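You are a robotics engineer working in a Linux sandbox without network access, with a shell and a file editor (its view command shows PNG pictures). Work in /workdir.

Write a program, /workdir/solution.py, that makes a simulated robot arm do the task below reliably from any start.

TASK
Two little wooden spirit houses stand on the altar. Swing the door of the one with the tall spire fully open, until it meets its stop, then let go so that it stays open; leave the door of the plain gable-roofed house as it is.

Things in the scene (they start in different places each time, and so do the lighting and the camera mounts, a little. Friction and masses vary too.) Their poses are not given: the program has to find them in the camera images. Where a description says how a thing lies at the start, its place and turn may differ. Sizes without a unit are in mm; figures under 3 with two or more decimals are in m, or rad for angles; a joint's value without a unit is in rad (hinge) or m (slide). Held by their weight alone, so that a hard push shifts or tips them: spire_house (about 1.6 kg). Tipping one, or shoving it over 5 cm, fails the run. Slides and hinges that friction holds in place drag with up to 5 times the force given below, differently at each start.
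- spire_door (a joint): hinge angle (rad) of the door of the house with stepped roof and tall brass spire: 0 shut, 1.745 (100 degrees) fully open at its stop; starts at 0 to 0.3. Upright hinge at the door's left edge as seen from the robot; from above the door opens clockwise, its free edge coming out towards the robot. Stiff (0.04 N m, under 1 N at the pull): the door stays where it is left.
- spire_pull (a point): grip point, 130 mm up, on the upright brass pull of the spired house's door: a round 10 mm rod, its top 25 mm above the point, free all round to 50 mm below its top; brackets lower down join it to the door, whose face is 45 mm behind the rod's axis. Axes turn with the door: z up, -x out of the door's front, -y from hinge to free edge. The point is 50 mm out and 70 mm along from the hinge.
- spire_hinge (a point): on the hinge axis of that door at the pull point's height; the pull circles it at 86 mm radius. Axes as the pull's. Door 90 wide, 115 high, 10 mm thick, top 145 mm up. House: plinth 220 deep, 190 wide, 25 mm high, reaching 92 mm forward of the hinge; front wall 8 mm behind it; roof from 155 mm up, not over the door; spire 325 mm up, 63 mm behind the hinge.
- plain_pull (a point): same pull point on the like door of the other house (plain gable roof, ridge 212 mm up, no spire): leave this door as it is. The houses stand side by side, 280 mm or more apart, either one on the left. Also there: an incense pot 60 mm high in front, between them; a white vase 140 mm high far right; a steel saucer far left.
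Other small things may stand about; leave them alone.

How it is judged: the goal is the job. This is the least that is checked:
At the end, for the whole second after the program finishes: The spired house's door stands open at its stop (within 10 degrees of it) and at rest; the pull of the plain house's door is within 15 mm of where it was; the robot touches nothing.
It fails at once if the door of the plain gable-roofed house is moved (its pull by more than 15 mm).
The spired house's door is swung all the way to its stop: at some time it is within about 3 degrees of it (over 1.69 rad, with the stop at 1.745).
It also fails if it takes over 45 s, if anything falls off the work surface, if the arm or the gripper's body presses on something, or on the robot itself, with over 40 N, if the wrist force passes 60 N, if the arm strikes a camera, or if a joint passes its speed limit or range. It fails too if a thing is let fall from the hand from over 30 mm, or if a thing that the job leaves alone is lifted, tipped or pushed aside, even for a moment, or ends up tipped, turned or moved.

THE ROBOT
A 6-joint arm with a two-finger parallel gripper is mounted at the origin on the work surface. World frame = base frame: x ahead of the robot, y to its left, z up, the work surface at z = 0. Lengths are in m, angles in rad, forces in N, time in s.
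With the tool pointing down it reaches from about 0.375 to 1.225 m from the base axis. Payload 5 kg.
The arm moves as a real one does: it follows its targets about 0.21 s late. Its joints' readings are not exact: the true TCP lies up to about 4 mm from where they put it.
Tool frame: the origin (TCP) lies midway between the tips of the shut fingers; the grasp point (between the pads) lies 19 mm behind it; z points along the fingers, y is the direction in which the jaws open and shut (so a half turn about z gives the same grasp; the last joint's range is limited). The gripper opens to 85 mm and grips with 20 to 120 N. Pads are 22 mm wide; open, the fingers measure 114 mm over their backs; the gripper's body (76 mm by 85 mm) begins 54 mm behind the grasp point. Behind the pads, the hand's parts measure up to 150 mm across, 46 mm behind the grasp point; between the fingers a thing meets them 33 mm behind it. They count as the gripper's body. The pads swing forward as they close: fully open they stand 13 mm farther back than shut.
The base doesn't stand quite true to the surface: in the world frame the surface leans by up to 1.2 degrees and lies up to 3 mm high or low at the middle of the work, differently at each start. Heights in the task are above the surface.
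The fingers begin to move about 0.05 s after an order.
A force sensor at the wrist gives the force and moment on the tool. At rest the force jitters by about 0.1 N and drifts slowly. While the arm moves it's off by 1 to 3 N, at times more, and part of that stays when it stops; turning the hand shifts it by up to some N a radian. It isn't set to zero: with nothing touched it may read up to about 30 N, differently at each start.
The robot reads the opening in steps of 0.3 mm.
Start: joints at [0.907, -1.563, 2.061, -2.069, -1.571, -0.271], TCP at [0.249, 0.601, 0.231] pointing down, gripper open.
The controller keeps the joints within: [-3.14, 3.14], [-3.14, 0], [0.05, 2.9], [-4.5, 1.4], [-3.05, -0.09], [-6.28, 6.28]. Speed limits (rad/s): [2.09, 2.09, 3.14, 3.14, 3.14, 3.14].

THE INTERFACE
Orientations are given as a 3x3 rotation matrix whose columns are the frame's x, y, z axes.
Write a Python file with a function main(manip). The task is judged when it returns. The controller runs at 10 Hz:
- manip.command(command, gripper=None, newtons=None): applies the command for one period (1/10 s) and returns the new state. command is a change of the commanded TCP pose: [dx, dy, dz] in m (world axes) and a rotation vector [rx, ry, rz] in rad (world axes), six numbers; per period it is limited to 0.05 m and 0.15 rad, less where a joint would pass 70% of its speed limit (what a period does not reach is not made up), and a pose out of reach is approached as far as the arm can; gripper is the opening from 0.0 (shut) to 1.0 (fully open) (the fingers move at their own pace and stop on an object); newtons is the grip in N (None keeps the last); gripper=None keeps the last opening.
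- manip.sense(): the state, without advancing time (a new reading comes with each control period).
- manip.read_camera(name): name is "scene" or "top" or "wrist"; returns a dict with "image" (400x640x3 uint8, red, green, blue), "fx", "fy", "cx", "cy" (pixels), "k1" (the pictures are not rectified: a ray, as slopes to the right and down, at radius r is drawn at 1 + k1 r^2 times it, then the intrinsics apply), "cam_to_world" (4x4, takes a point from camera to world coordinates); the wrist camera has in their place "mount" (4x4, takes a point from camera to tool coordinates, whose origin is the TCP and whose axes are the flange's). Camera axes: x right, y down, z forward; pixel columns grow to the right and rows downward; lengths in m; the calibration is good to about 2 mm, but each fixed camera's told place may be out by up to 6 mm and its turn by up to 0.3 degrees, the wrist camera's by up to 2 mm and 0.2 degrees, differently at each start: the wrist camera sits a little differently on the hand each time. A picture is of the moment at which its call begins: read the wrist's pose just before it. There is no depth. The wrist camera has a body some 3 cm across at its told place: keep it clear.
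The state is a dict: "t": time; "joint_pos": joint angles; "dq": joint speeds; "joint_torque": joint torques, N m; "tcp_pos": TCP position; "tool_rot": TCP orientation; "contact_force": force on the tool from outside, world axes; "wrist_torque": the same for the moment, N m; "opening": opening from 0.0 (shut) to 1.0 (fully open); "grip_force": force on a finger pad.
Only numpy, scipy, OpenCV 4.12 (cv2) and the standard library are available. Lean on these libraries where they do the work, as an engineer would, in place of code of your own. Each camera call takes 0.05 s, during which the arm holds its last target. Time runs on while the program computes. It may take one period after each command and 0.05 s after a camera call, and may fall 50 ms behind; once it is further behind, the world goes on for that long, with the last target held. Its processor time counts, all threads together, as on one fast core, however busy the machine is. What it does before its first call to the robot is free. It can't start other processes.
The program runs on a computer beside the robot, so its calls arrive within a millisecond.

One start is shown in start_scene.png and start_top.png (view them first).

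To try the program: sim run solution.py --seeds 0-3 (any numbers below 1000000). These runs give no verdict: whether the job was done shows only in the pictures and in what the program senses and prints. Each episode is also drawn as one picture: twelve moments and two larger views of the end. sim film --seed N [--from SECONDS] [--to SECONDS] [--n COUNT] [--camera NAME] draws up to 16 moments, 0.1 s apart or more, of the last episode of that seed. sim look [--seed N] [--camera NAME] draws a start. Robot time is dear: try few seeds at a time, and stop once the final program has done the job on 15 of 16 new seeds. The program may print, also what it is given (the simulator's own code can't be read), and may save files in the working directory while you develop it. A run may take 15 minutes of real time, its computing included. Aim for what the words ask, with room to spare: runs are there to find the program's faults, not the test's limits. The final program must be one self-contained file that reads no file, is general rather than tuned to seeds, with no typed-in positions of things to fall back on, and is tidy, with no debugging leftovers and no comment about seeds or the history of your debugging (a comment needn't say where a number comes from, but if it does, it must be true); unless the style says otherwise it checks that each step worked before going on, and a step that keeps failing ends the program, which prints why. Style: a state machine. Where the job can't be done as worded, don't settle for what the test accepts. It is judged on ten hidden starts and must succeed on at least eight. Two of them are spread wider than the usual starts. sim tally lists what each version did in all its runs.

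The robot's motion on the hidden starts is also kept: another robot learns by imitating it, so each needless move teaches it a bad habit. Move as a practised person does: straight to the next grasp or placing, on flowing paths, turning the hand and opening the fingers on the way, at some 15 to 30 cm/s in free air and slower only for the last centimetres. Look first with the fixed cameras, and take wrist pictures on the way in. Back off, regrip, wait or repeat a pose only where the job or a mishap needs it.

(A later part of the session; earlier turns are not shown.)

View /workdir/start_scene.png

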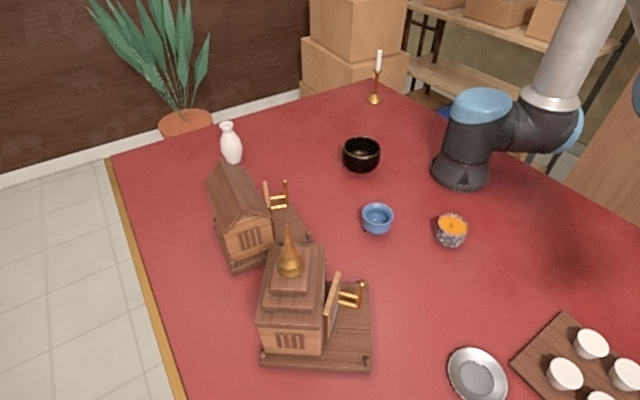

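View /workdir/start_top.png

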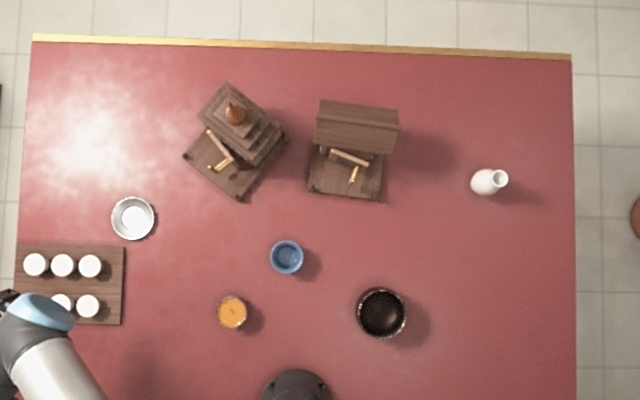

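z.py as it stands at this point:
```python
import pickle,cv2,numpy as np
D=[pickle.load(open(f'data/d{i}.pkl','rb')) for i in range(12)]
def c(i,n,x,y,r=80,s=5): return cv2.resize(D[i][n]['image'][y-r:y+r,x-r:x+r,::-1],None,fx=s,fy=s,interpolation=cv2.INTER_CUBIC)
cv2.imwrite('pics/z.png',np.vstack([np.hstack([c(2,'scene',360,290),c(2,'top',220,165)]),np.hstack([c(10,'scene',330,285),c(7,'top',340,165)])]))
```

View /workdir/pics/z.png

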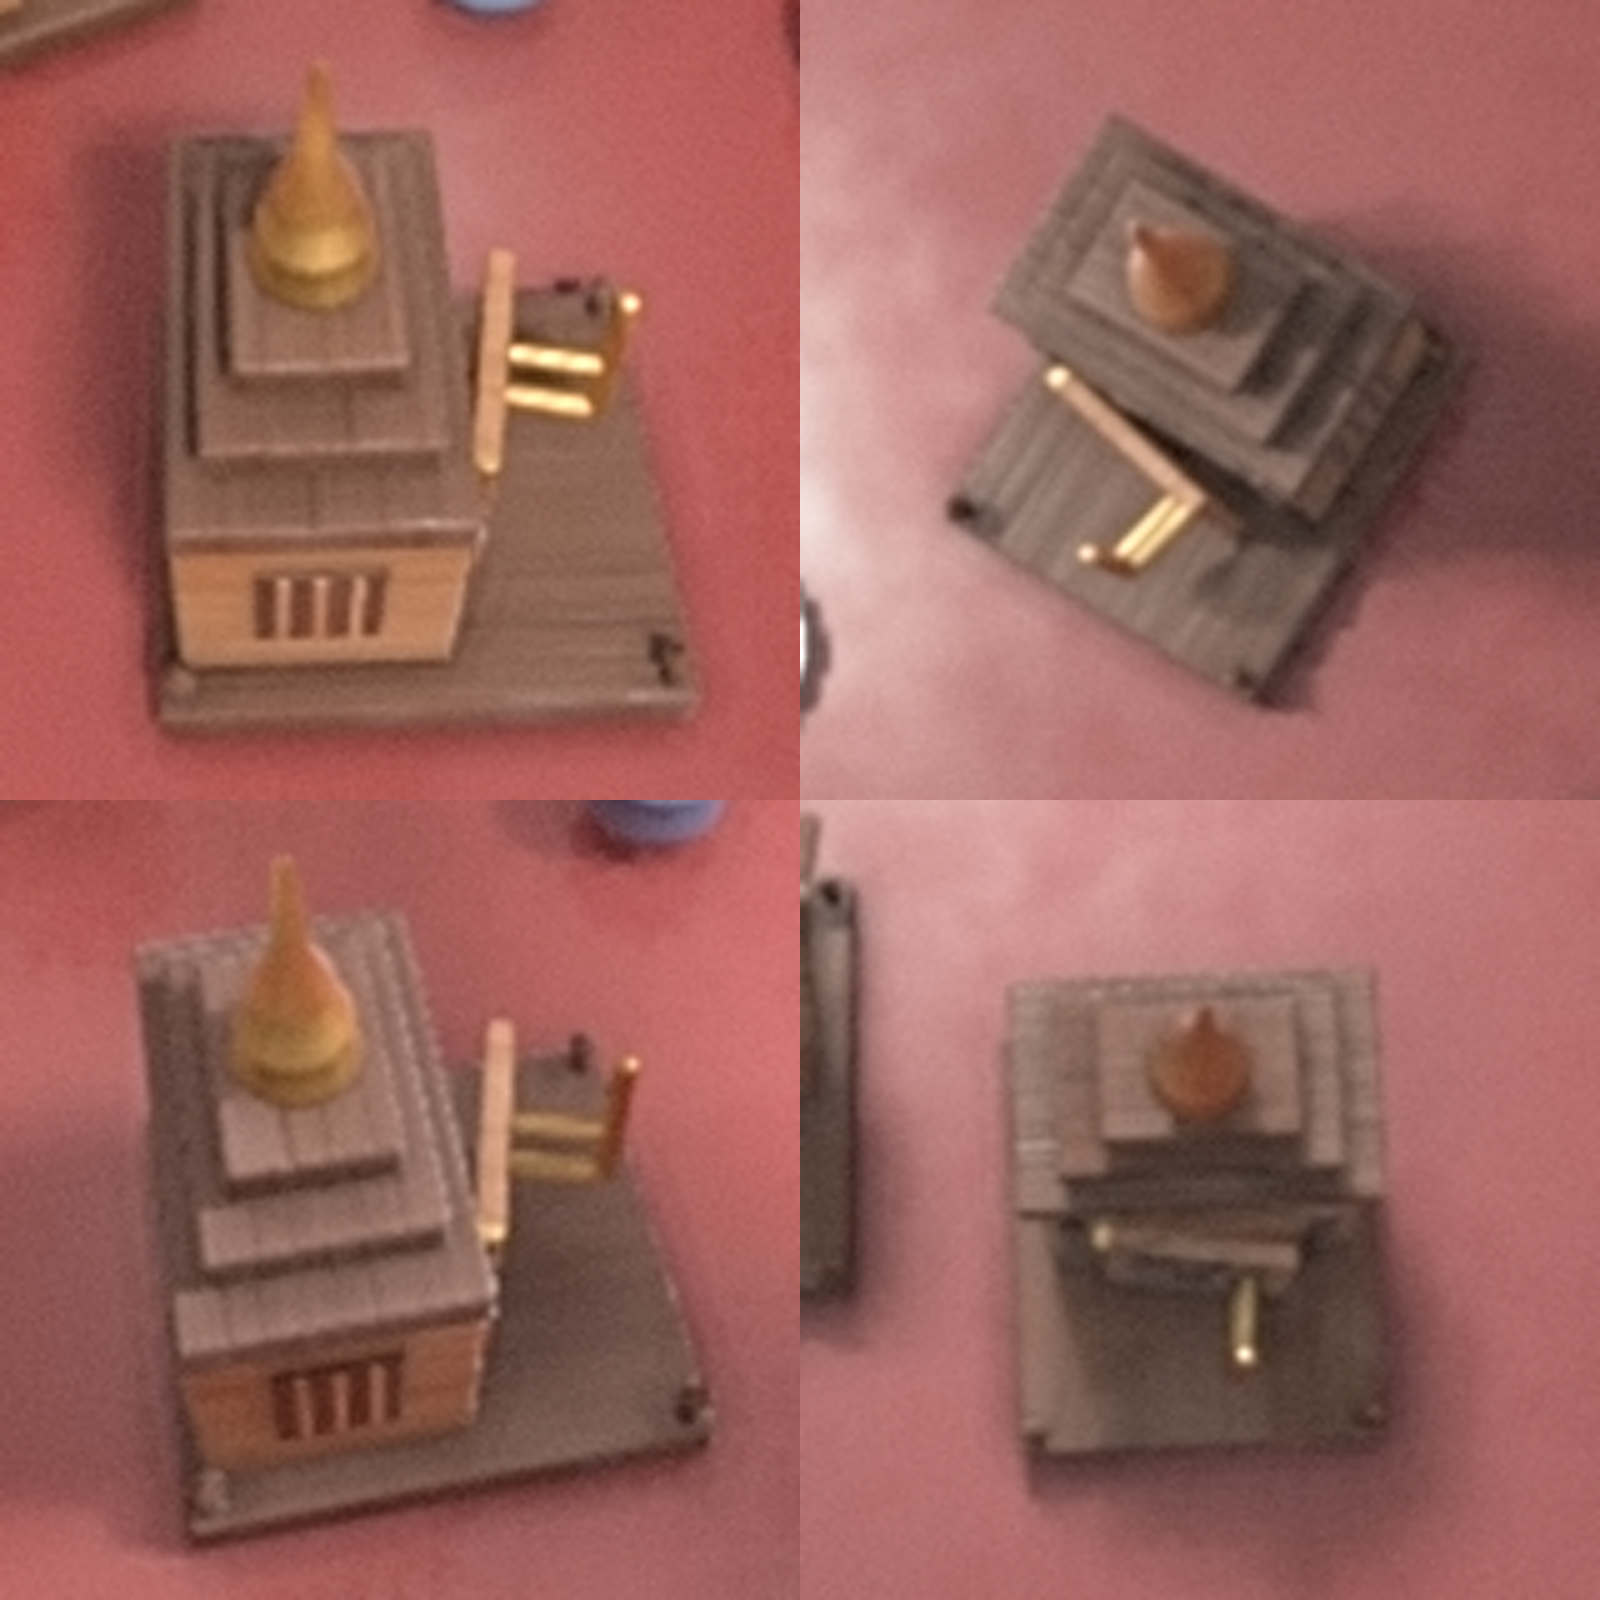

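```bash
cd /workdir; cat > tri.py <<'E'
import pickle,cv2,numpy as np
d=pickle.load(open('data/d2.pkl','rb'))
def ray(c,u,v):
    K=np.array([[c['fx'],0,c['cx']],[0,c['fy'],c['cy']],[0,0,1]])
    p=cv2.undistortPoints(np.array([[[u,v]]],float),K,np.array([c['k1'],0,0,0]))[0,0]
    T=c['cam_to_world'];r=T[:3,:3]@np.r_[p,1];return T[:3,3],r/np.linalg.norm(r)
def tri(s,t):
    A=0;b=0
    for o,r in (ray(d['scene'],280+s[0]/5-.4,210+s[1]/5-.4),ray(d['top'],140+(t[0]-800)/5-.4,85+t[1]/5-.4)):
        M=np.eye(3)-np.outer(r,r);A=A+M;b=b+M@o
    return np.linalg.solve(A,b)
P={'hinge':((488,465),(1057,377)),'rod':((630,301),(1087,552)),'doorend':((502,252),(1203,497)),'t1BL':((167,535),(1112,113)),'t1FL':((487,522),(990,305)),'t1FR':((432,130),(1280,488)),'t1BR':((168,135),(1410,300)),
't3BL':((235,372),(1130,180)),'t3FL':((408,367),(1065,290)),'t2FL':((447,443),(1025,295)),'plFL':((697,700),(945,515)),'plFR':((612,278),(1262,703)),'tip':((318,60),(1135,222)),'br1':((600,360),(1120,553)),'br2':((590,408),(1137,562))}
W={k:tri(*v) for k,v in P.items()}
y=W['plFL']-W['plFR'];a=np.arctan2(-y[0],y[1]);R=np.array([[np.cos(a),-np.sin(a),0],[np.sin(a),np.cos(a),0],[0,0,1]])
print(a,W['hinge'])
for k,w in W.items(): print(k,(R.T@(w-W['hinge']*[1,1,0])*1000).round())
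D=[pickle.load(open(f'data/d{i}.pkl','rb')) for i in range(12)]
for n in ('top','scene'):
    ims=[]
    for e in D:
        f=cv2.GaussianBlur(e[n]['image'].astype(np.float32),(0,0),1)
        ims.append(np.clip((f[...,1]-f[...,2])/(f.sum(2)+30)*1200+30,0,255).astype(np.uint8))
    cv2.imwrite(f'pics/m_{n}.png',np.vstack([np.hstack(ims[i:i+3]) for i in range(0,12,3)]))
E
python3 tri.py
```

View /workdir/pics/m_top.png

```text
-0.5246885213205064 [0.61565759 0.27388476 0.14982538]
hinge [  0.   0. 150.]
rod [-62. -59. 160.]
doorend [-15. -89. 150.]
t1BL [117.  35. 181.]
t1FL [ 10.  35. 183.]
t1FR [   9. -126.  183.]
t1BR [ 115. -131.  179.]
t3BL [ 91.  -3. 221.]
t3FL [ 34.  -4. 219.]
t2FL [ 22.  16. 204.]
plFL [-89.  48.  33.]
plFR [ -89. -145.   33.]
tip [ 65. -49. 329.]
br1 [-57. -60. 112.]
br2 [-59. -60.  71.]
```

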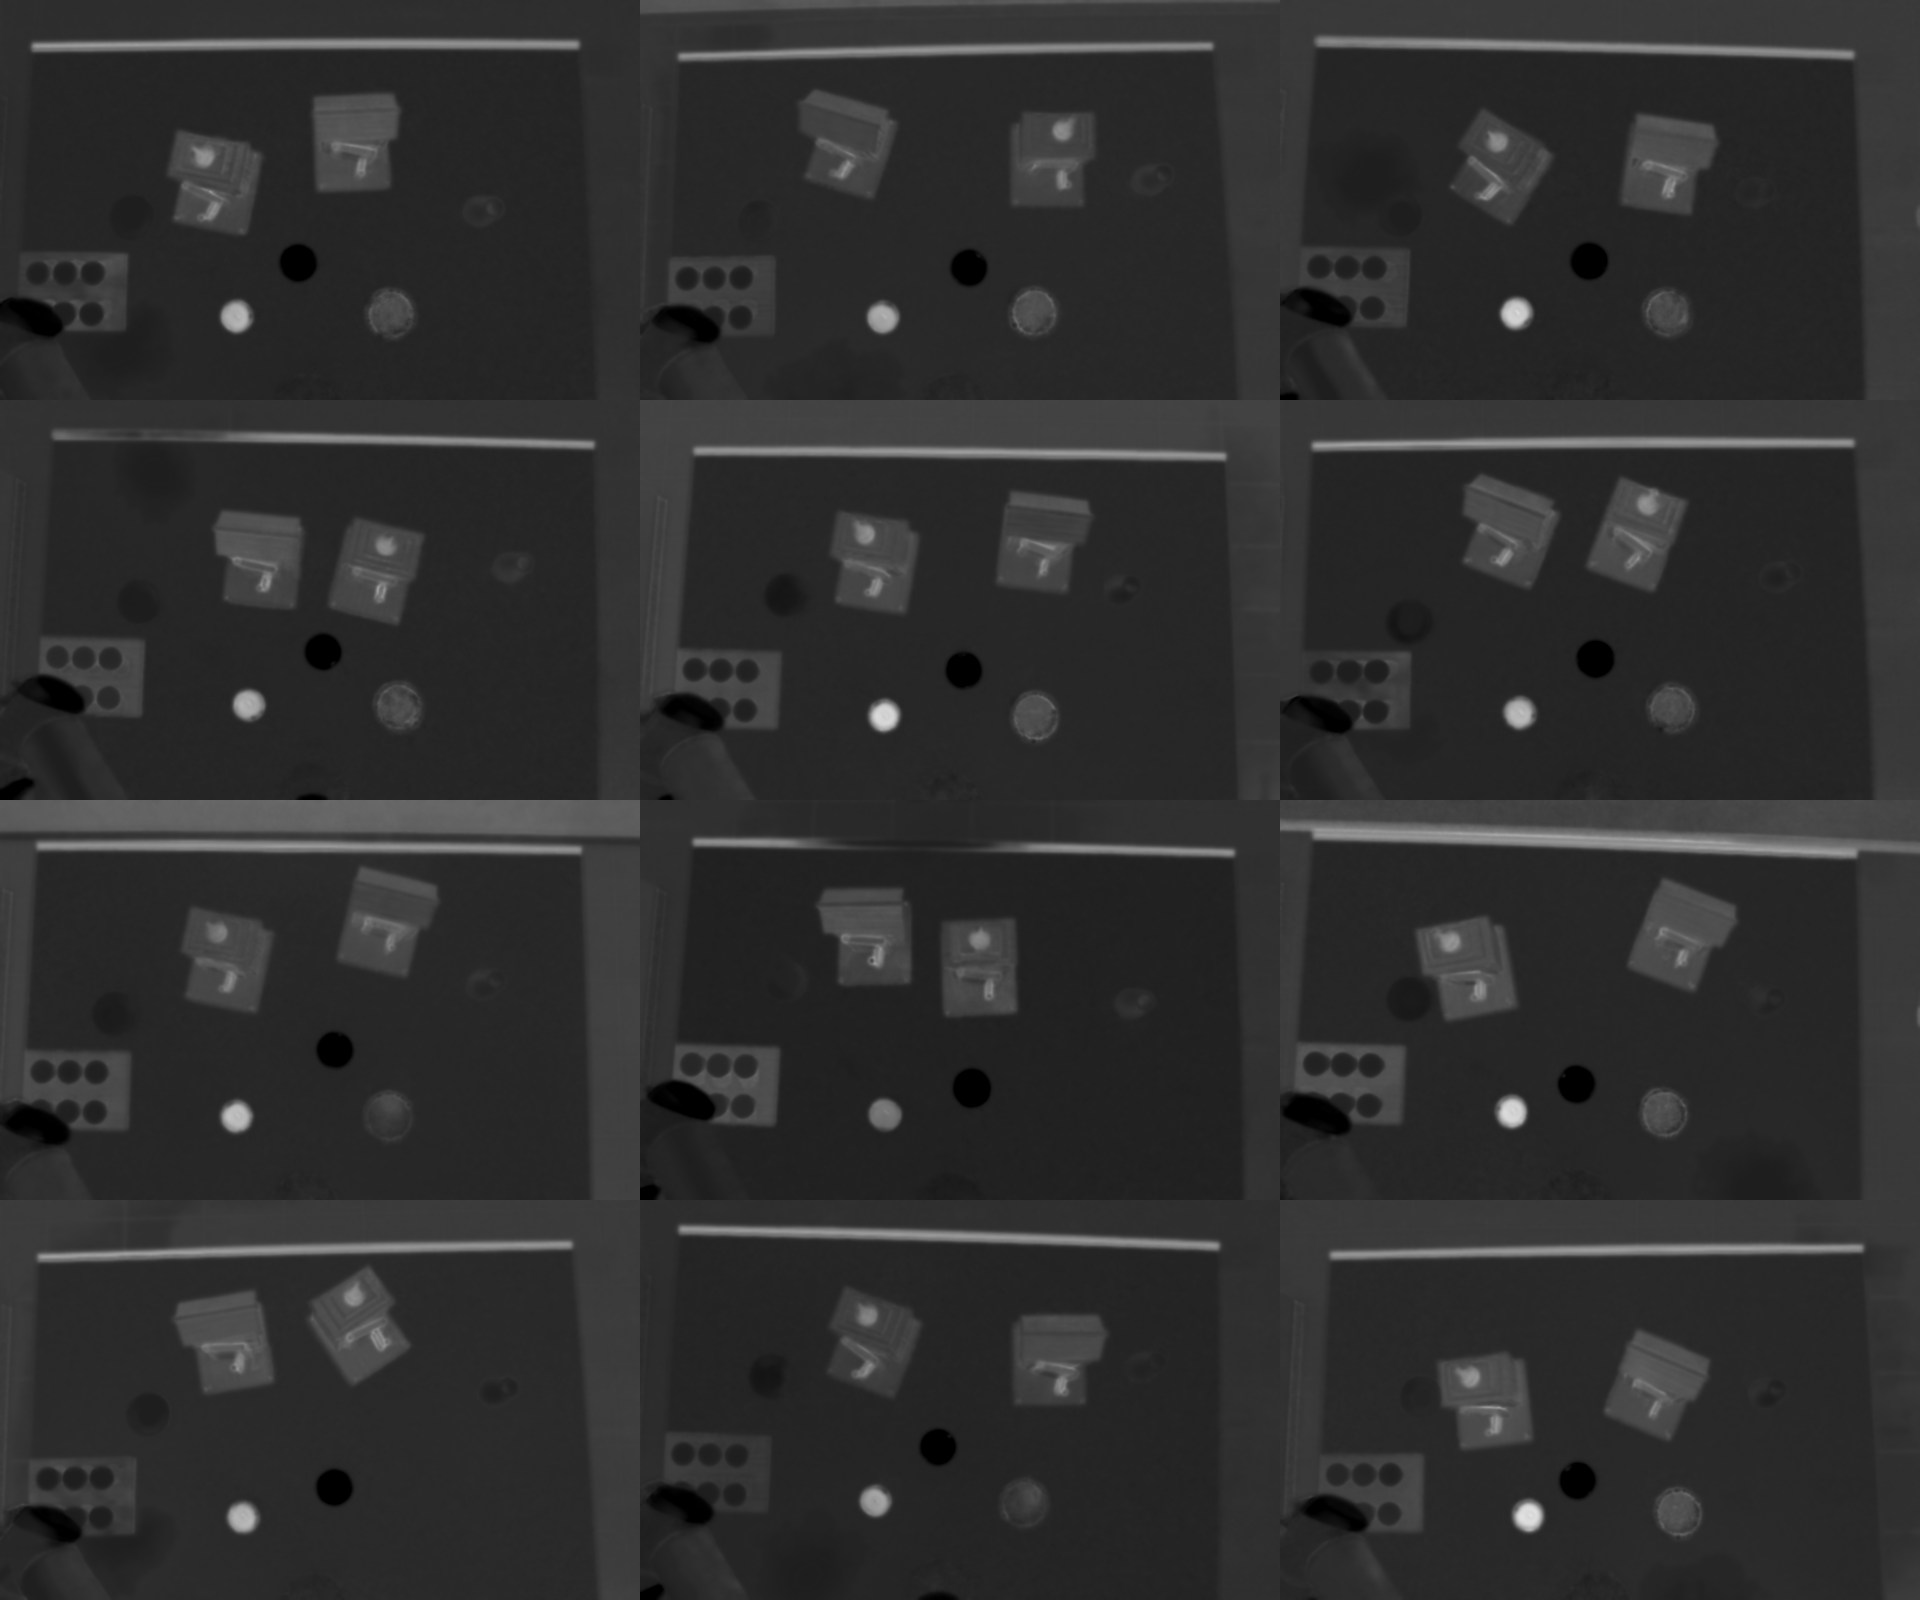

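```bash
cd /workdir; cat > vis.py <<'E'
import cv2
import numpy as np
from scipy.optimize import least_squares
from scipy.spatial.transform import Rotation

cv2.setNumThreads(1)
MM = 1e-3
# ---- house model
HOUSE_BOXES = MM * np.array([
    [[-92, -140, 0], [128, 50, 25]],
    [[8, -120, 25], [118, 30, 155]],
    [[8, -127, 155], [118, 37, 175]],
    [[21, -107, 175], [105, 17, 195]],
    [[34, -87, 195], [92, -3, 215]]])
DOOR_BOX = MM * np.array([[-5, -90, 30], [5, 0, 145]])
DOOR_RODS = [(MM * np.array([-50, -70, 65]), MM * np.array([-50, -70, 152]), 5 * MM)]
SPIRE_BOX = MM * np.array([[38, -70, 215], [88, -20, 290]])
SPIRE = MM * np.array([63, -45, 245])
PULL = MM * np.array([-50, -70, 130])


def rot_z(angle):
    c, s = np.cos(angle), np.sin(angle)
    return np.array([[c, -s, 0], [s, c, 0], [0, 0, 1]])


def unit(v):
    return v / np.linalg.norm(v, axis=-1, keepdims=True)


def box_edges(box):
    for axis in range(3):
        for i in (0, 1):
            for j in (0, 1):
                ends = box.copy()
                ends[:, axis - 1] = box[i, axis - 1]
                ends[:, axis - 2] = box[j, axis - 2]
                yield ends[0], ends[1]


def sample_edges():
    lines = [(a, b, 0, False, 8 * MM) for box in HOUSE_BOXES for a, b in box_edges(box)]
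    lines += [(a, b, 0, True, 4 * MM) for a, b in box_edges(DOOR_BOX)]
    lines += [(a, b, s * r, True, 4 * MM) for a, b, r in DOOR_RODS for s in (-1, 1)]
    rows = []
    for a, b, radius, on_door, step in lines:
        n = max(1, int(np.linalg.norm(b - a) / step))
        rows += [(a + (b - a) * (k + 0.5) / n, unit(b - a), radius, on_door) for k in range(n)]
    return [np.array(column) for column in zip(*rows)]


EDGE_POINT, EDGE_DIR, EDGE_RADIUS, EDGE_ON_DOOR = sample_edges()
X, Y, Z, ROLL, PITCH, YAW, DOOR = range(7)


def house_rot(pose):
    return Rotation.from_rotvec([pose[ROLL], pose[PITCH], 0]).as_matrix() @ rot_z(pose[YAW])


def to_world(pose, points, on_door):
    local = np.where(np.asarray(on_door)[..., None], points @ rot_z(-pose[DOOR]).T, points)
    return local @ house_rot(pose).T + pose[:3]


def blocked(eye, points, box):
    ray = points - eye + 1e-9
    near, far = (box[0] + 0.3 * MM - eye) / ray, (box[1] - 0.3 * MM - eye) / ray
    enter, leave = np.minimum(near, far).max(1), np.maximum(near, far).min(1)
    return (enter < leave) & (enter < 1) & (leave > 0)


class View:
    def __init__(self, shot, cam_to_world):
        self.focal = np.array([shot["fx"], shot["fy"]])
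        self.centre = np.array([shot["cx"], shot["cy"]])
        self.k1 = shot["k1"]
        self.rot, self.eye = cam_to_world[:3, :3], cam_to_world[:3, 3]
        self.image = shot["image"]
        red, green, blue = cv2.split(cv2.GaussianBlur(shot["image"].astype(np.float32), (0, 0), 0.8))
        total = red + green + blue + 30
        self.yellow = (green - blue) / total
        self.features = cv2.merge([np.log(total), 8 * self.yellow, 4 * (red - green) / total])
        self.usable = np.zeros(total.shape, np.float32)
        self.usable[6:-6, 6:-6] = 1

    def project(self, points):
        cam = (points - self.eye) @ self.rot
        slope = cam[..., :2] / np.maximum(cam[..., 2:], 1e-3)
        r2 = np.minimum((slope ** 2).sum(-1, keepdims=True), 3)
        return slope * (1 + self.k1 * r2) * self.focal + self.centre

    def edges(self, pose):
        """Visible edge samples: model points, door flags, pixels and pixel normals."""
        eye = (self.eye - pose[:3]) @ house_rot(pose)
        swing = rot_z(-pose[DOOR])
        door = EDGE_ON_DOOR[:, None]
        sight = EDGE_POINT - np.where(door, eye @ swing, eye)
        points = EDGE_POINT + EDGE_RADIUS[:, None] * unit(np.cross(EDGE_DIR, sight))
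        local = np.where(door, points @ swing.T, points)
        hidden = blocked(eye @ swing, local @ swing, DOOR_BOX)
        for box in (*HOUSE_BOXES, SPIRE_BOX):
            hidden |= blocked(eye, local, box)
        pixels = self.project(to_world(pose, points, EDGE_ON_DOOR))
        along = self.project(to_world(pose, points + MM * EDGE_DIR, EDGE_ON_DOOR)) - pixels
        keep = ~hidden & (sample(self.usable, pixels[:, None])[:, 0] > 0.99)
        normals = unit(along[keep] + 1e-9) @ [[0, 1], [-1, 0]]
        return points[keep], EDGE_ON_DOOR[keep], pixels[keep], normals

    def contrast(self, pixels, normals, reach):
        """Edge strength (0..1) at whole-pixel offsets -reach..reach along each normal."""
        steps = np.arange(-reach - 1, reach + 2)
        strip = sample(self.features, pixels[:, None] + steps[:, None] * normals[:, None])
        return np.linalg.norm(strip[:, 2:] - strip[:, :-2], axis=2)


def sample(image, pixels):
    return cv2.remap(image, pixels.astype(np.float32), None, cv2.INTER_LINEAR, borderMode=cv2.BORDER_REPLICATE)


def saturate(contrast):
    return contrast / (contrast + 0.2)


def best_shift(view, pose, reach):
    """Slide the house outline over the picture; return the best score and its pixel shift."""
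    _, on_door, pixels, normals = view.edges(pose)
    pixels, normals = pixels[~on_door], normals[~on_door]
    if len(pixels) < 20:
        return 0.0, np.zeros(2)
    far = int(1.5 * reach) + 1
    strength = saturate(view.contrast(pixels, normals, far))
    shifts = np.mgrid[-reach:reach + 1, -reach:reach + 1].reshape(2, -1)
    scores = np.take_along_axis(strength, np.rint(normals @ shifts).astype(int) + far, 1).mean(0)
    return scores.max(), shifts[:, scores.argmax()]


def shifted(view, pose, shift):
    mid = to_world(pose, PULL, False)
    jac = (view.project(mid + MM * np.eye(3)[:2]) - view.project(mid)).T / MM
    pose = pose.copy()
    pose[:2] += np.linalg.solve(jac, shift)
    return pose


def door_score(view, pose):
    _, on_door, pixels, normals = view.edges(pose)
    if on_door.sum() < 5:
        return 0.0
    return saturate(view.contrast(pixels[on_door], normals[on_door], 1).max(1)).mean()


def match_edges(view, pose, reach):
    points, on_door, pixels, normals = view.edges(pose)
    contrast = view.contrast(pixels, normals, reach + 1)
    left, mid, right = contrast[:, :-2], contrast[:, 1:-1], contrast[:, 2:]
    steps = np.arange(-reach, reach + 1)
    merit = saturate(mid) * ((mid >= left) & (mid > right) & (mid > 0.06)) * np.exp(-0.5 * (steps / reach) ** 2)
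    pick = np.arange(len(points)), merit.argmax(1)
    found = merit[pick] > 0
    offset = steps[pick[1]] + 0.5 * (right - left)[pick] / np.maximum((2 * mid - left - right)[pick], 1e-6)
    target = pixels + offset[:, None] * normals
    return points[found], on_door[found], target[found], normals[found], saturate(mid[pick])[found], len(points)


def refine(views, pose, spread, reaches):
    prior = pose.copy()
    for reach in reaches:
        matches = [match_edges(view, pose, reach) for view in views]

        def misfit(p):
            return np.concatenate([((view.project(to_world(p, points, on_door)) - target) * normals).sum(1)
                                   for view, (points, on_door, target, normals, _, _) in zip(views, matches)])

        weight = np.concatenate([m[4] for m in matches])

        def residuals(p):
            error = misfit(p) / (0.3 * reach)
            return np.r_[0.3 * reach * weight * error / (1 + error ** 2) ** 0.25 * 0.5, (p - prior) / spread]

        pose = least_squares(residuals, pose, x_scale=spread, method="lm", max_nfev=40).x
    return pose, (np.abs(misfit(pose)) < 1.2).sum() / sum(m[5] for m in matches)


def spire_candidates(top, scene):
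    grid = np.stack(np.meshgrid(np.arange(0.3, 1.2, 0.003), np.arange(-0.7, 0.7, 0.003), [SPIRE[2]]), -1)[:, :, 0]
    brass = []
    for view in (top, scene):
        blob = cv2.GaussianBlur(view.yellow, (0, 0), 3) - cv2.GaussianBlur(view.yellow, (0, 0), 12)
        pixels = view.project(grid)
        brass.append(np.maximum(sample(blob * view.usable, pixels), 0))
    score = brass[0] * (brass[1] + 0.01)
    peaks = np.argwhere((score == cv2.dilate(score, np.ones((21, 21)))) & (score > 0))
    peaks = sorted(map(tuple, peaks), key=lambda p: -score[p])[:3]
    print([(grid[p][:2].round(3), round(score[p] * 1e3, 2)) for p in peaks])
    return [grid[p] for p in peaks if score[p] > 0.4 * score[peaks[0]]]


def locate(top, scene):
    trials = []
    for spire in spire_candidates(top, scene):
        for yaw in np.radians(np.arange(-72, 73, 4)):
            pose = np.r_[spire - rot_z(yaw) @ SPIRE, 0, 0, yaw, 0.15]
            score, shift = best_shift(top, pose, 5)
            trials.append((score + best_shift(scene, pose, 6)[0], shifted(top, pose, shift)))
    pose = max(trials, key=lambda t: t[0])[1]
    spread = np.array([0.01, 0.01, 0.005, 0.005, 0.005, 0.05, 0.1])
    pose, _ = refine([top], pose, spread, (3,))
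    doors = [np.r_[pose[:DOOR], angle] for angle in np.arange(-0.02, 0.5, 0.03)]
    pose = max(doors, key=lambda p: door_score(top, p))
    return refine([top], pose, spread, (3, 2))


def draw(view, pose, s=3):
    im = cv2.resize(view.image[:, :, ::-1], None, fx=s, fy=s, interpolation=cv2.INTER_CUBIC)
    _, d, px, _ = view.edges(pose)
    for p, k in zip(px, d):
        cv2.circle(im, tuple(np.rint((p + .5) * s - .5).astype(int).tolist()), 1, (255, 255, 0) if k else (0, 255, 0), -1)
    return im
E
cat > t1.py <<'E'
from vis import *
import pickle,time
np.set_printoptions(precision=3,suppress=True)
out=[]
for i in range(12):
    d=pickle.load(open(f'data/d{i}.pkl','rb'));t=time.time()
    v=[View(d[n],d[n]['cam_to_world']) for n in('top','scene')]
    p,q=locate(*v);print(i,p,q,time.time()-t)
    for w in v:
        c=np.rint(w.project(to_world(p,np.array([.02,-.045,.12]),False))*2).astype(int)+200
        out.append(cv2.copyMakeBorder(draw(w,p,2),200,200,200,200,0)[c[1]-160:c[1]+160,c[0]-160:c[0]+160])
cv2.imwrite('pics/z.png',np.vstack([np.hstack(out[i:i+6]) for i in range(0,24,6)]))
E
python3 t1.py
```

View /workdir/pics/z.png

```text
[(array([0.612, 0.209]), np.float32(2.36)), (array([ 0.855, -0.547]), np.float32(0.88)), (array([0.495, 0.188]), np.float32(0.68))]
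0 [ 0.563  0.277 -0.001  0.001 -0.003 -0.241  0.176] 0.6277955271565495 0.2295832633972168
[(array([ 0.675, -0.25 ]), np.float32(2.06)), (array([ 0.852, -0.337]), np.float32(0.72)), (array([ 0.852, -0.511]), np.float32(0.42))]
1 [ 0.607 -0.206  0.001 -0.001 -0.    -0.033 -0.004] 0.7544426494345718 0.2081620693206787
[(array([0.642, 0.194]), np.float32(2.44)), (array([ 0.861, -0.349]), np.float32(0.7)), (array([0.3  , 0.143]), np.float32(0.55))]
2 [ 0.617  0.272  0.001  0.002 -0.    -0.532  0.16 ] 0.8016 0.20921897888183594
[(array([ 0.621, -0.151]), np.float32(2.46)), (array([ 0.858, -0.595]), np.float32(0.94)), (array([0.603, 0.206]), np.float32(0.8))]
3 [ 0.579 -0.094 -0.002 -0.001 -0.003 -0.228  0.059] 0.6878216123499142 0.20721197128295898
[(array([0.666, 0.188]), np.float32(2.18)), (array([ 0.852, -0.355]), np.float32(0.84)), (array([0.54 , 0.167]), np.float32(0.56))]
4 [ 0.613  0.253 -0.     0.     0.    -0.154  0.038] 0.7001594896331739 0.22877812385559082
[(array([ 0.726, -0.142]), np.float32(2.48)), (array([ 0.849, -0.373]), np.float32(0.92)), (array([ 0.714, -0.211]), np.float32(0.59))]
5 [ 0.678 -0.077  0.002  0.002 -0.    -0.378  0.164] 0.7057761732851986 0.21990132331848145
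[(array([0.675, 0.182]), np.float32(1.6)), (array([ 0.864, -0.379]), np.float32(0.67)), (array([0.3  , 0.131]), np.float32(0.55))]
6 [ 0.62   0.249  0.001 -0.     0.001 -0.21   0.033] 0.7350157728706624 0.34160447120666504
[(array([ 0.645, -0.055]), np.float32(2.62)), (array([0.639, 0.236]), np.float32(1.17)), (array([0.6  , 0.158]), np.float32(0.98))]
7 [ 0.586 -0.016 -0.     0.    -0.002  0.062  0.14 ] 0.7631067961165049 0.3283700942993164
[(array([ 0.864, -0.493]), np.float32(1.31)), (array([0.633, 0.287]), np.float32(1.26)), (array([0.3 , 0.14]), np.float32(0.62))]
8 [0.566 0.322 0.001 0.001 0.    0.215 0.059] 0.6553945249597424 0.46529555320739746
[(array([ 0.756, -0.103]), np.float32(2.97)), (array([ 0.864, -0.337]), np.float32(0.76)), (array([0.669, 0.254]), np.float32(0.64))]
9 [ 0.684 -0.104  0.    -0.001  0.     0.571  0.141] 0.6884984025559105 0.21682286262512207
[(array([0.684, 0.164]), np.float32(2.05)), (array([ 0.858, -0.343]), np.float32(0.76)), (array([ 0.858, -0.529]), np.float32(0.68))]
10 [ 0.641  0.24  -0.001 -0.    -0.002 -0.376  0.19 ] 0.6247960848287113 0.21434855461120605
[(array([0.564, 0.269]), np.float32(2.45)), (array([ 0.849, -0.358]), np.float32(0.91)), (array([0.459, 0.209]), np.float32(0.78))]
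11 [ 0.5    0.315 -0.002  0.001 -0.002  0.113  0.045] 0.6837060702875399 0.2149510383605957
```

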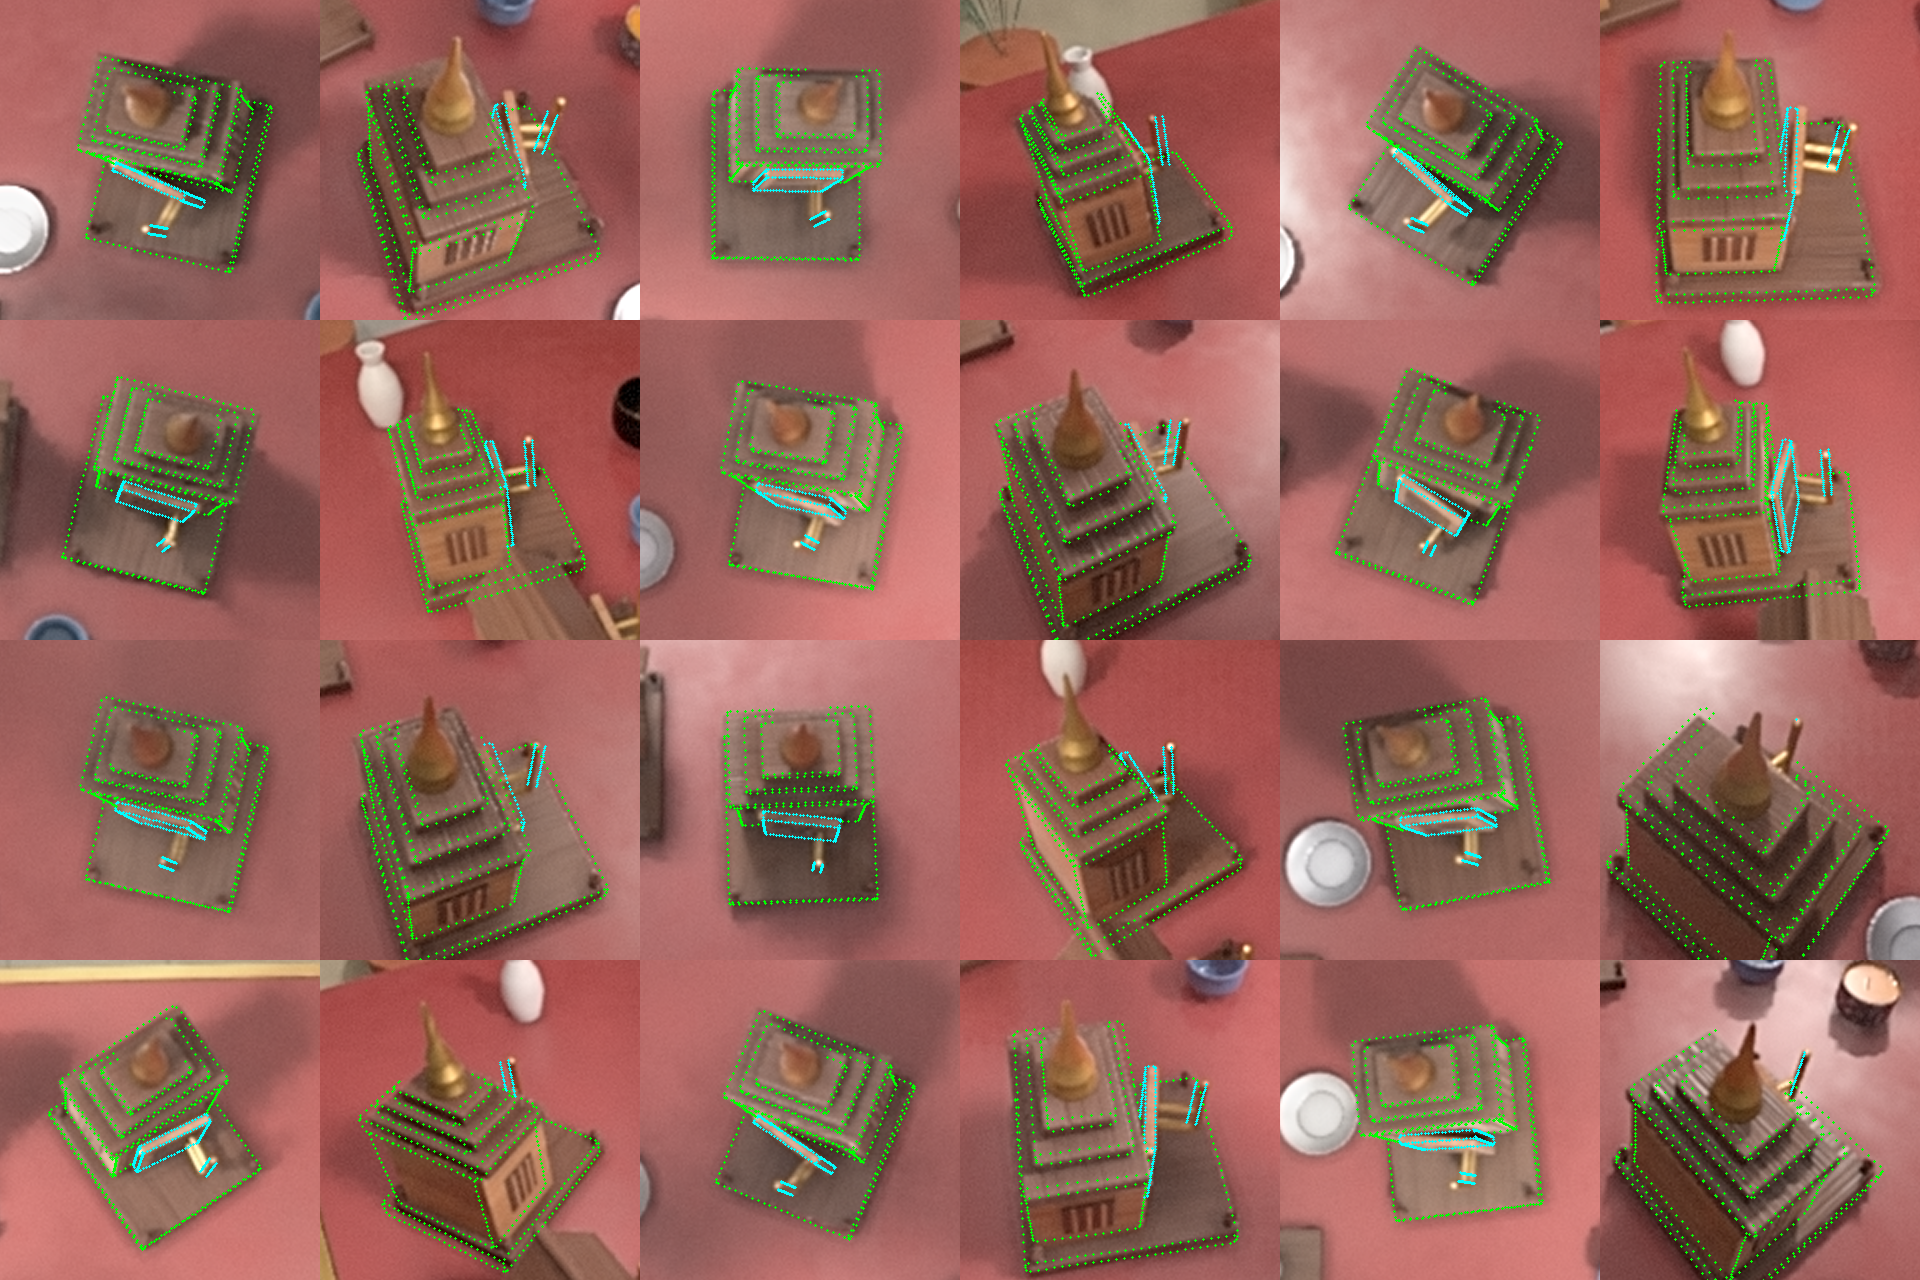

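```bash
cd /workdir; cat vis.py > g.py; cat >> g.py <<'E'
import pickle
def main(manip):
    s=manip.sense()
    sh=[manip.read_camera(n) for n in('top','scene')]
    pose,q=locate(*[View(c,c['cam_to_world']) for c in sh])
    pull=to_world(pose,PULL,True)
    cur=dict(p=s['tcp_pos'].copy(),yaw=np.arctan2(s['tool_rot'][1,0],s['tool_rot'][0,0]))
    rec=[]
    def go(p,yaw,n,shots=()):
        p0,y0=cur['p'].copy(),cur['yaw']
        for k in range(1,n+1):
            u=k/n;u=u*u*(3-2*u);pn=p0+(p-p0)*u;yn=y0+(yaw-y0)*u
            st=manip.command(np.r_[pn-cur['p'],0,0,yn-cur['yaw']],gripper=0.4);cur.update(p=pn,yaw=yn)
        for k in range(4): st=manip.command(np.zeros(6))
        print(st['tcp_pos']-p,st['opening'],st['contact_force'])
        rec.append((st,manip.read_camera('wrist')))
    yaw=pose[YAW]+np.radians(30)
    front=rot_z(pose[YAW])@[-1,0,0]
    go(pull+front*.06+[0,0,.15],yaw,30)
    go(pull+front*.01+[0,0,.10],yaw,6)
    go(pull+[0,0,.05],yaw,6)
    go(pull+[0,0,.05],yaw-.5,6)
    pickle.dump((pose,rec),open('/workdir/data/w_%d.pkl'%(pose[0]*1000),'wb'))
E
sim run g.py --seeds 1-2; sim run g.py --seeds 8-9; cat > t2.py <<'E'
from vis import *
import pickle,glob
out=[]
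for f in sorted(glob.glob('data/w_*')):
    pose,rec=pickle.load(open(f,'rb'));row=[]
    for st,c in rec[:3]:
        T=np.eye(4);T[:3,:3]=st['tool_rot'];T[:3,3]=st['tcp_pos']
        row.append(draw(View(c,T@c['mount']),pose,1) if len(row)==1 else c['image'][:,:,::-1])
    out.append(np.hstack(row))
cv2.imwrite('pics/z.png',np.vstack(out))
E
python3 t2.py
```

View /workdir/pics/z.png

```text
seed 1: ran (8.21 s, 0.21 s of it while the program computed)
  peaks (forces smoothed over 0.04 s; joint_speed as a share of its limit): {'wrist_N': 0.8, 'joint_speed': 0.55}
  printed:
    [(array([ 0.675, -0.25 ]), np.float32(2.06)), (array([ 0.852, -0.337]), np.float32(0.72)), (array([ 0.852, -0.511]), np.float32(0.42))]
    [-1.32336758e-04  4.71104853e-04 -2.18492762e-05] 0.3986768149882904 [-2.02096098 -4.9686017  -2.27784112]
    [-5.00473274e-04  2.05776062e-05  4.44115245e-04] 0.3986768149882904 [-1.85350525 -5.24430955 -1.96059232]
    [-1.15975629e-04  1.19984133e-05  4.43925078e-04] 0.3986768149882904 [-2.37101705 -5.19105559 -1.94490539]
    [ 1.97109408e-05 -2.93186821e-06 -1.29159561e-06] 0.3986768149882904 [-4.17698485 -4.10637942 -1.88204764]
seed 2: ran (8.22 s, 0.22 s of it while the program computed)
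  peaks (forces smoothed over 0.04 s; joint_speed as a share of its limit): {'wrist_N': 0.78, 'joint_speed': 0.33}
  printed:
    [(array([0.642, 0.194]), np.float32(2.44)), (array([ 0.861, -0.349]), np.float32(0.7)), (array([0.3  , 0.143]), np.float32(0.55))]
    [-9.85623748e-05  1.73128116e-04 -3.51679098e-05] 0.3986768149882904 [-1.93385746 -2.75254169 -6.33042897]
    [-0.00040985  0.00024589  0.00047165] 0.3986768149882904 [-1.68171419 -2.34877778 -6.42795512]
    [-6.59901543e-05  4.89440568e-05  5.05383187e-04] 0.3986768149882904 [-1.63478362 -2.56238502 -6.4720694 ]
    [2.07820092e-05 1.34397058e-05 1.56274356e-05] 0.3986768149882904 [-2.32898947 -2.4244402  -6.13057287]
seed 1 drawn, picture: /workdir/pics/film_14_1.png
seed 2 drawn, picture: /workdir/pics/film_14_2.png
2 run
seed 8: ran (8.46 s, 0.46 s of it while the program computed)
  peaks (forces smoothed over 0.04 s; joint_speed as a share of its limit): {'wrist_N': 0.81, 'joint_speed': 0.33}
  printed:
    [(array([ 0.864, -0.493]), np.float32(1.31)), (array([0.633, 0.287]), np.float32(1.26)), (array([0.3 , 0.14]), np.float32(0.62))]
    [-1.30392305e-04  2.01422182e-04 -6.01267277e-05] 0.3986768149882904 [-1.65683928  2.23798234  4.05560708]
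    [-0.00049932 -0.00013682  0.00039062] 0.3986768149882904 [-1.54838824  1.97838351  3.68480656]
    [-1.17120199e-04 -3.17426943e-05  4.48767311e-04] 0.3986768149882904 [-1.46303867  1.72239175  3.7515332 ]
    [-1.06161400e-06 -2.58142479e-05 -3.50953003e-05] 0.3986768149882904 [-1.99185016  4.21859012  4.04398105]
seed 9: ran (8.17 s, 0.17 s of it while the program computed)
  peaks (forces smoothed over 0.04 s; joint_speed as a share of its limit): {'wrist_N': 0.79, 'joint_speed': 0.46}
  printed:
    [(array([ 0.756, -0.103]), np.float32(2.97)), (array([ 0.864, -0.337]), np.float32(0.76)), (array([0.669, 0.254]), np.float32(0.64))]
    [-1.38922065e-04  4.80238486e-04 -1.46974358e-05] 0.3986768149882904 [-2.20795922 -1.93050949 -3.30820287]
    [-0.0003568  -0.00023328  0.00046593] 0.3986768149882904 [-2.29735909 -2.09660762 -3.26178488]
    [-3.06418524e-05  8.10501190e-06  4.55543599e-04] 0.3986768149882904 [-2.22114098 -1.94332086 -3.42326105]
    [5.56309411e-05 3.80958629e-05 1.13930996e-05] 0.3986768149882904 [-3.1756225  -2.84939026 -3.03496142]
seed 8 drawn, picture: /workdir/pics/film_16_8.png
seed 9 drawn, picture: /workdir/pics/film_16_9.png
2 run
```

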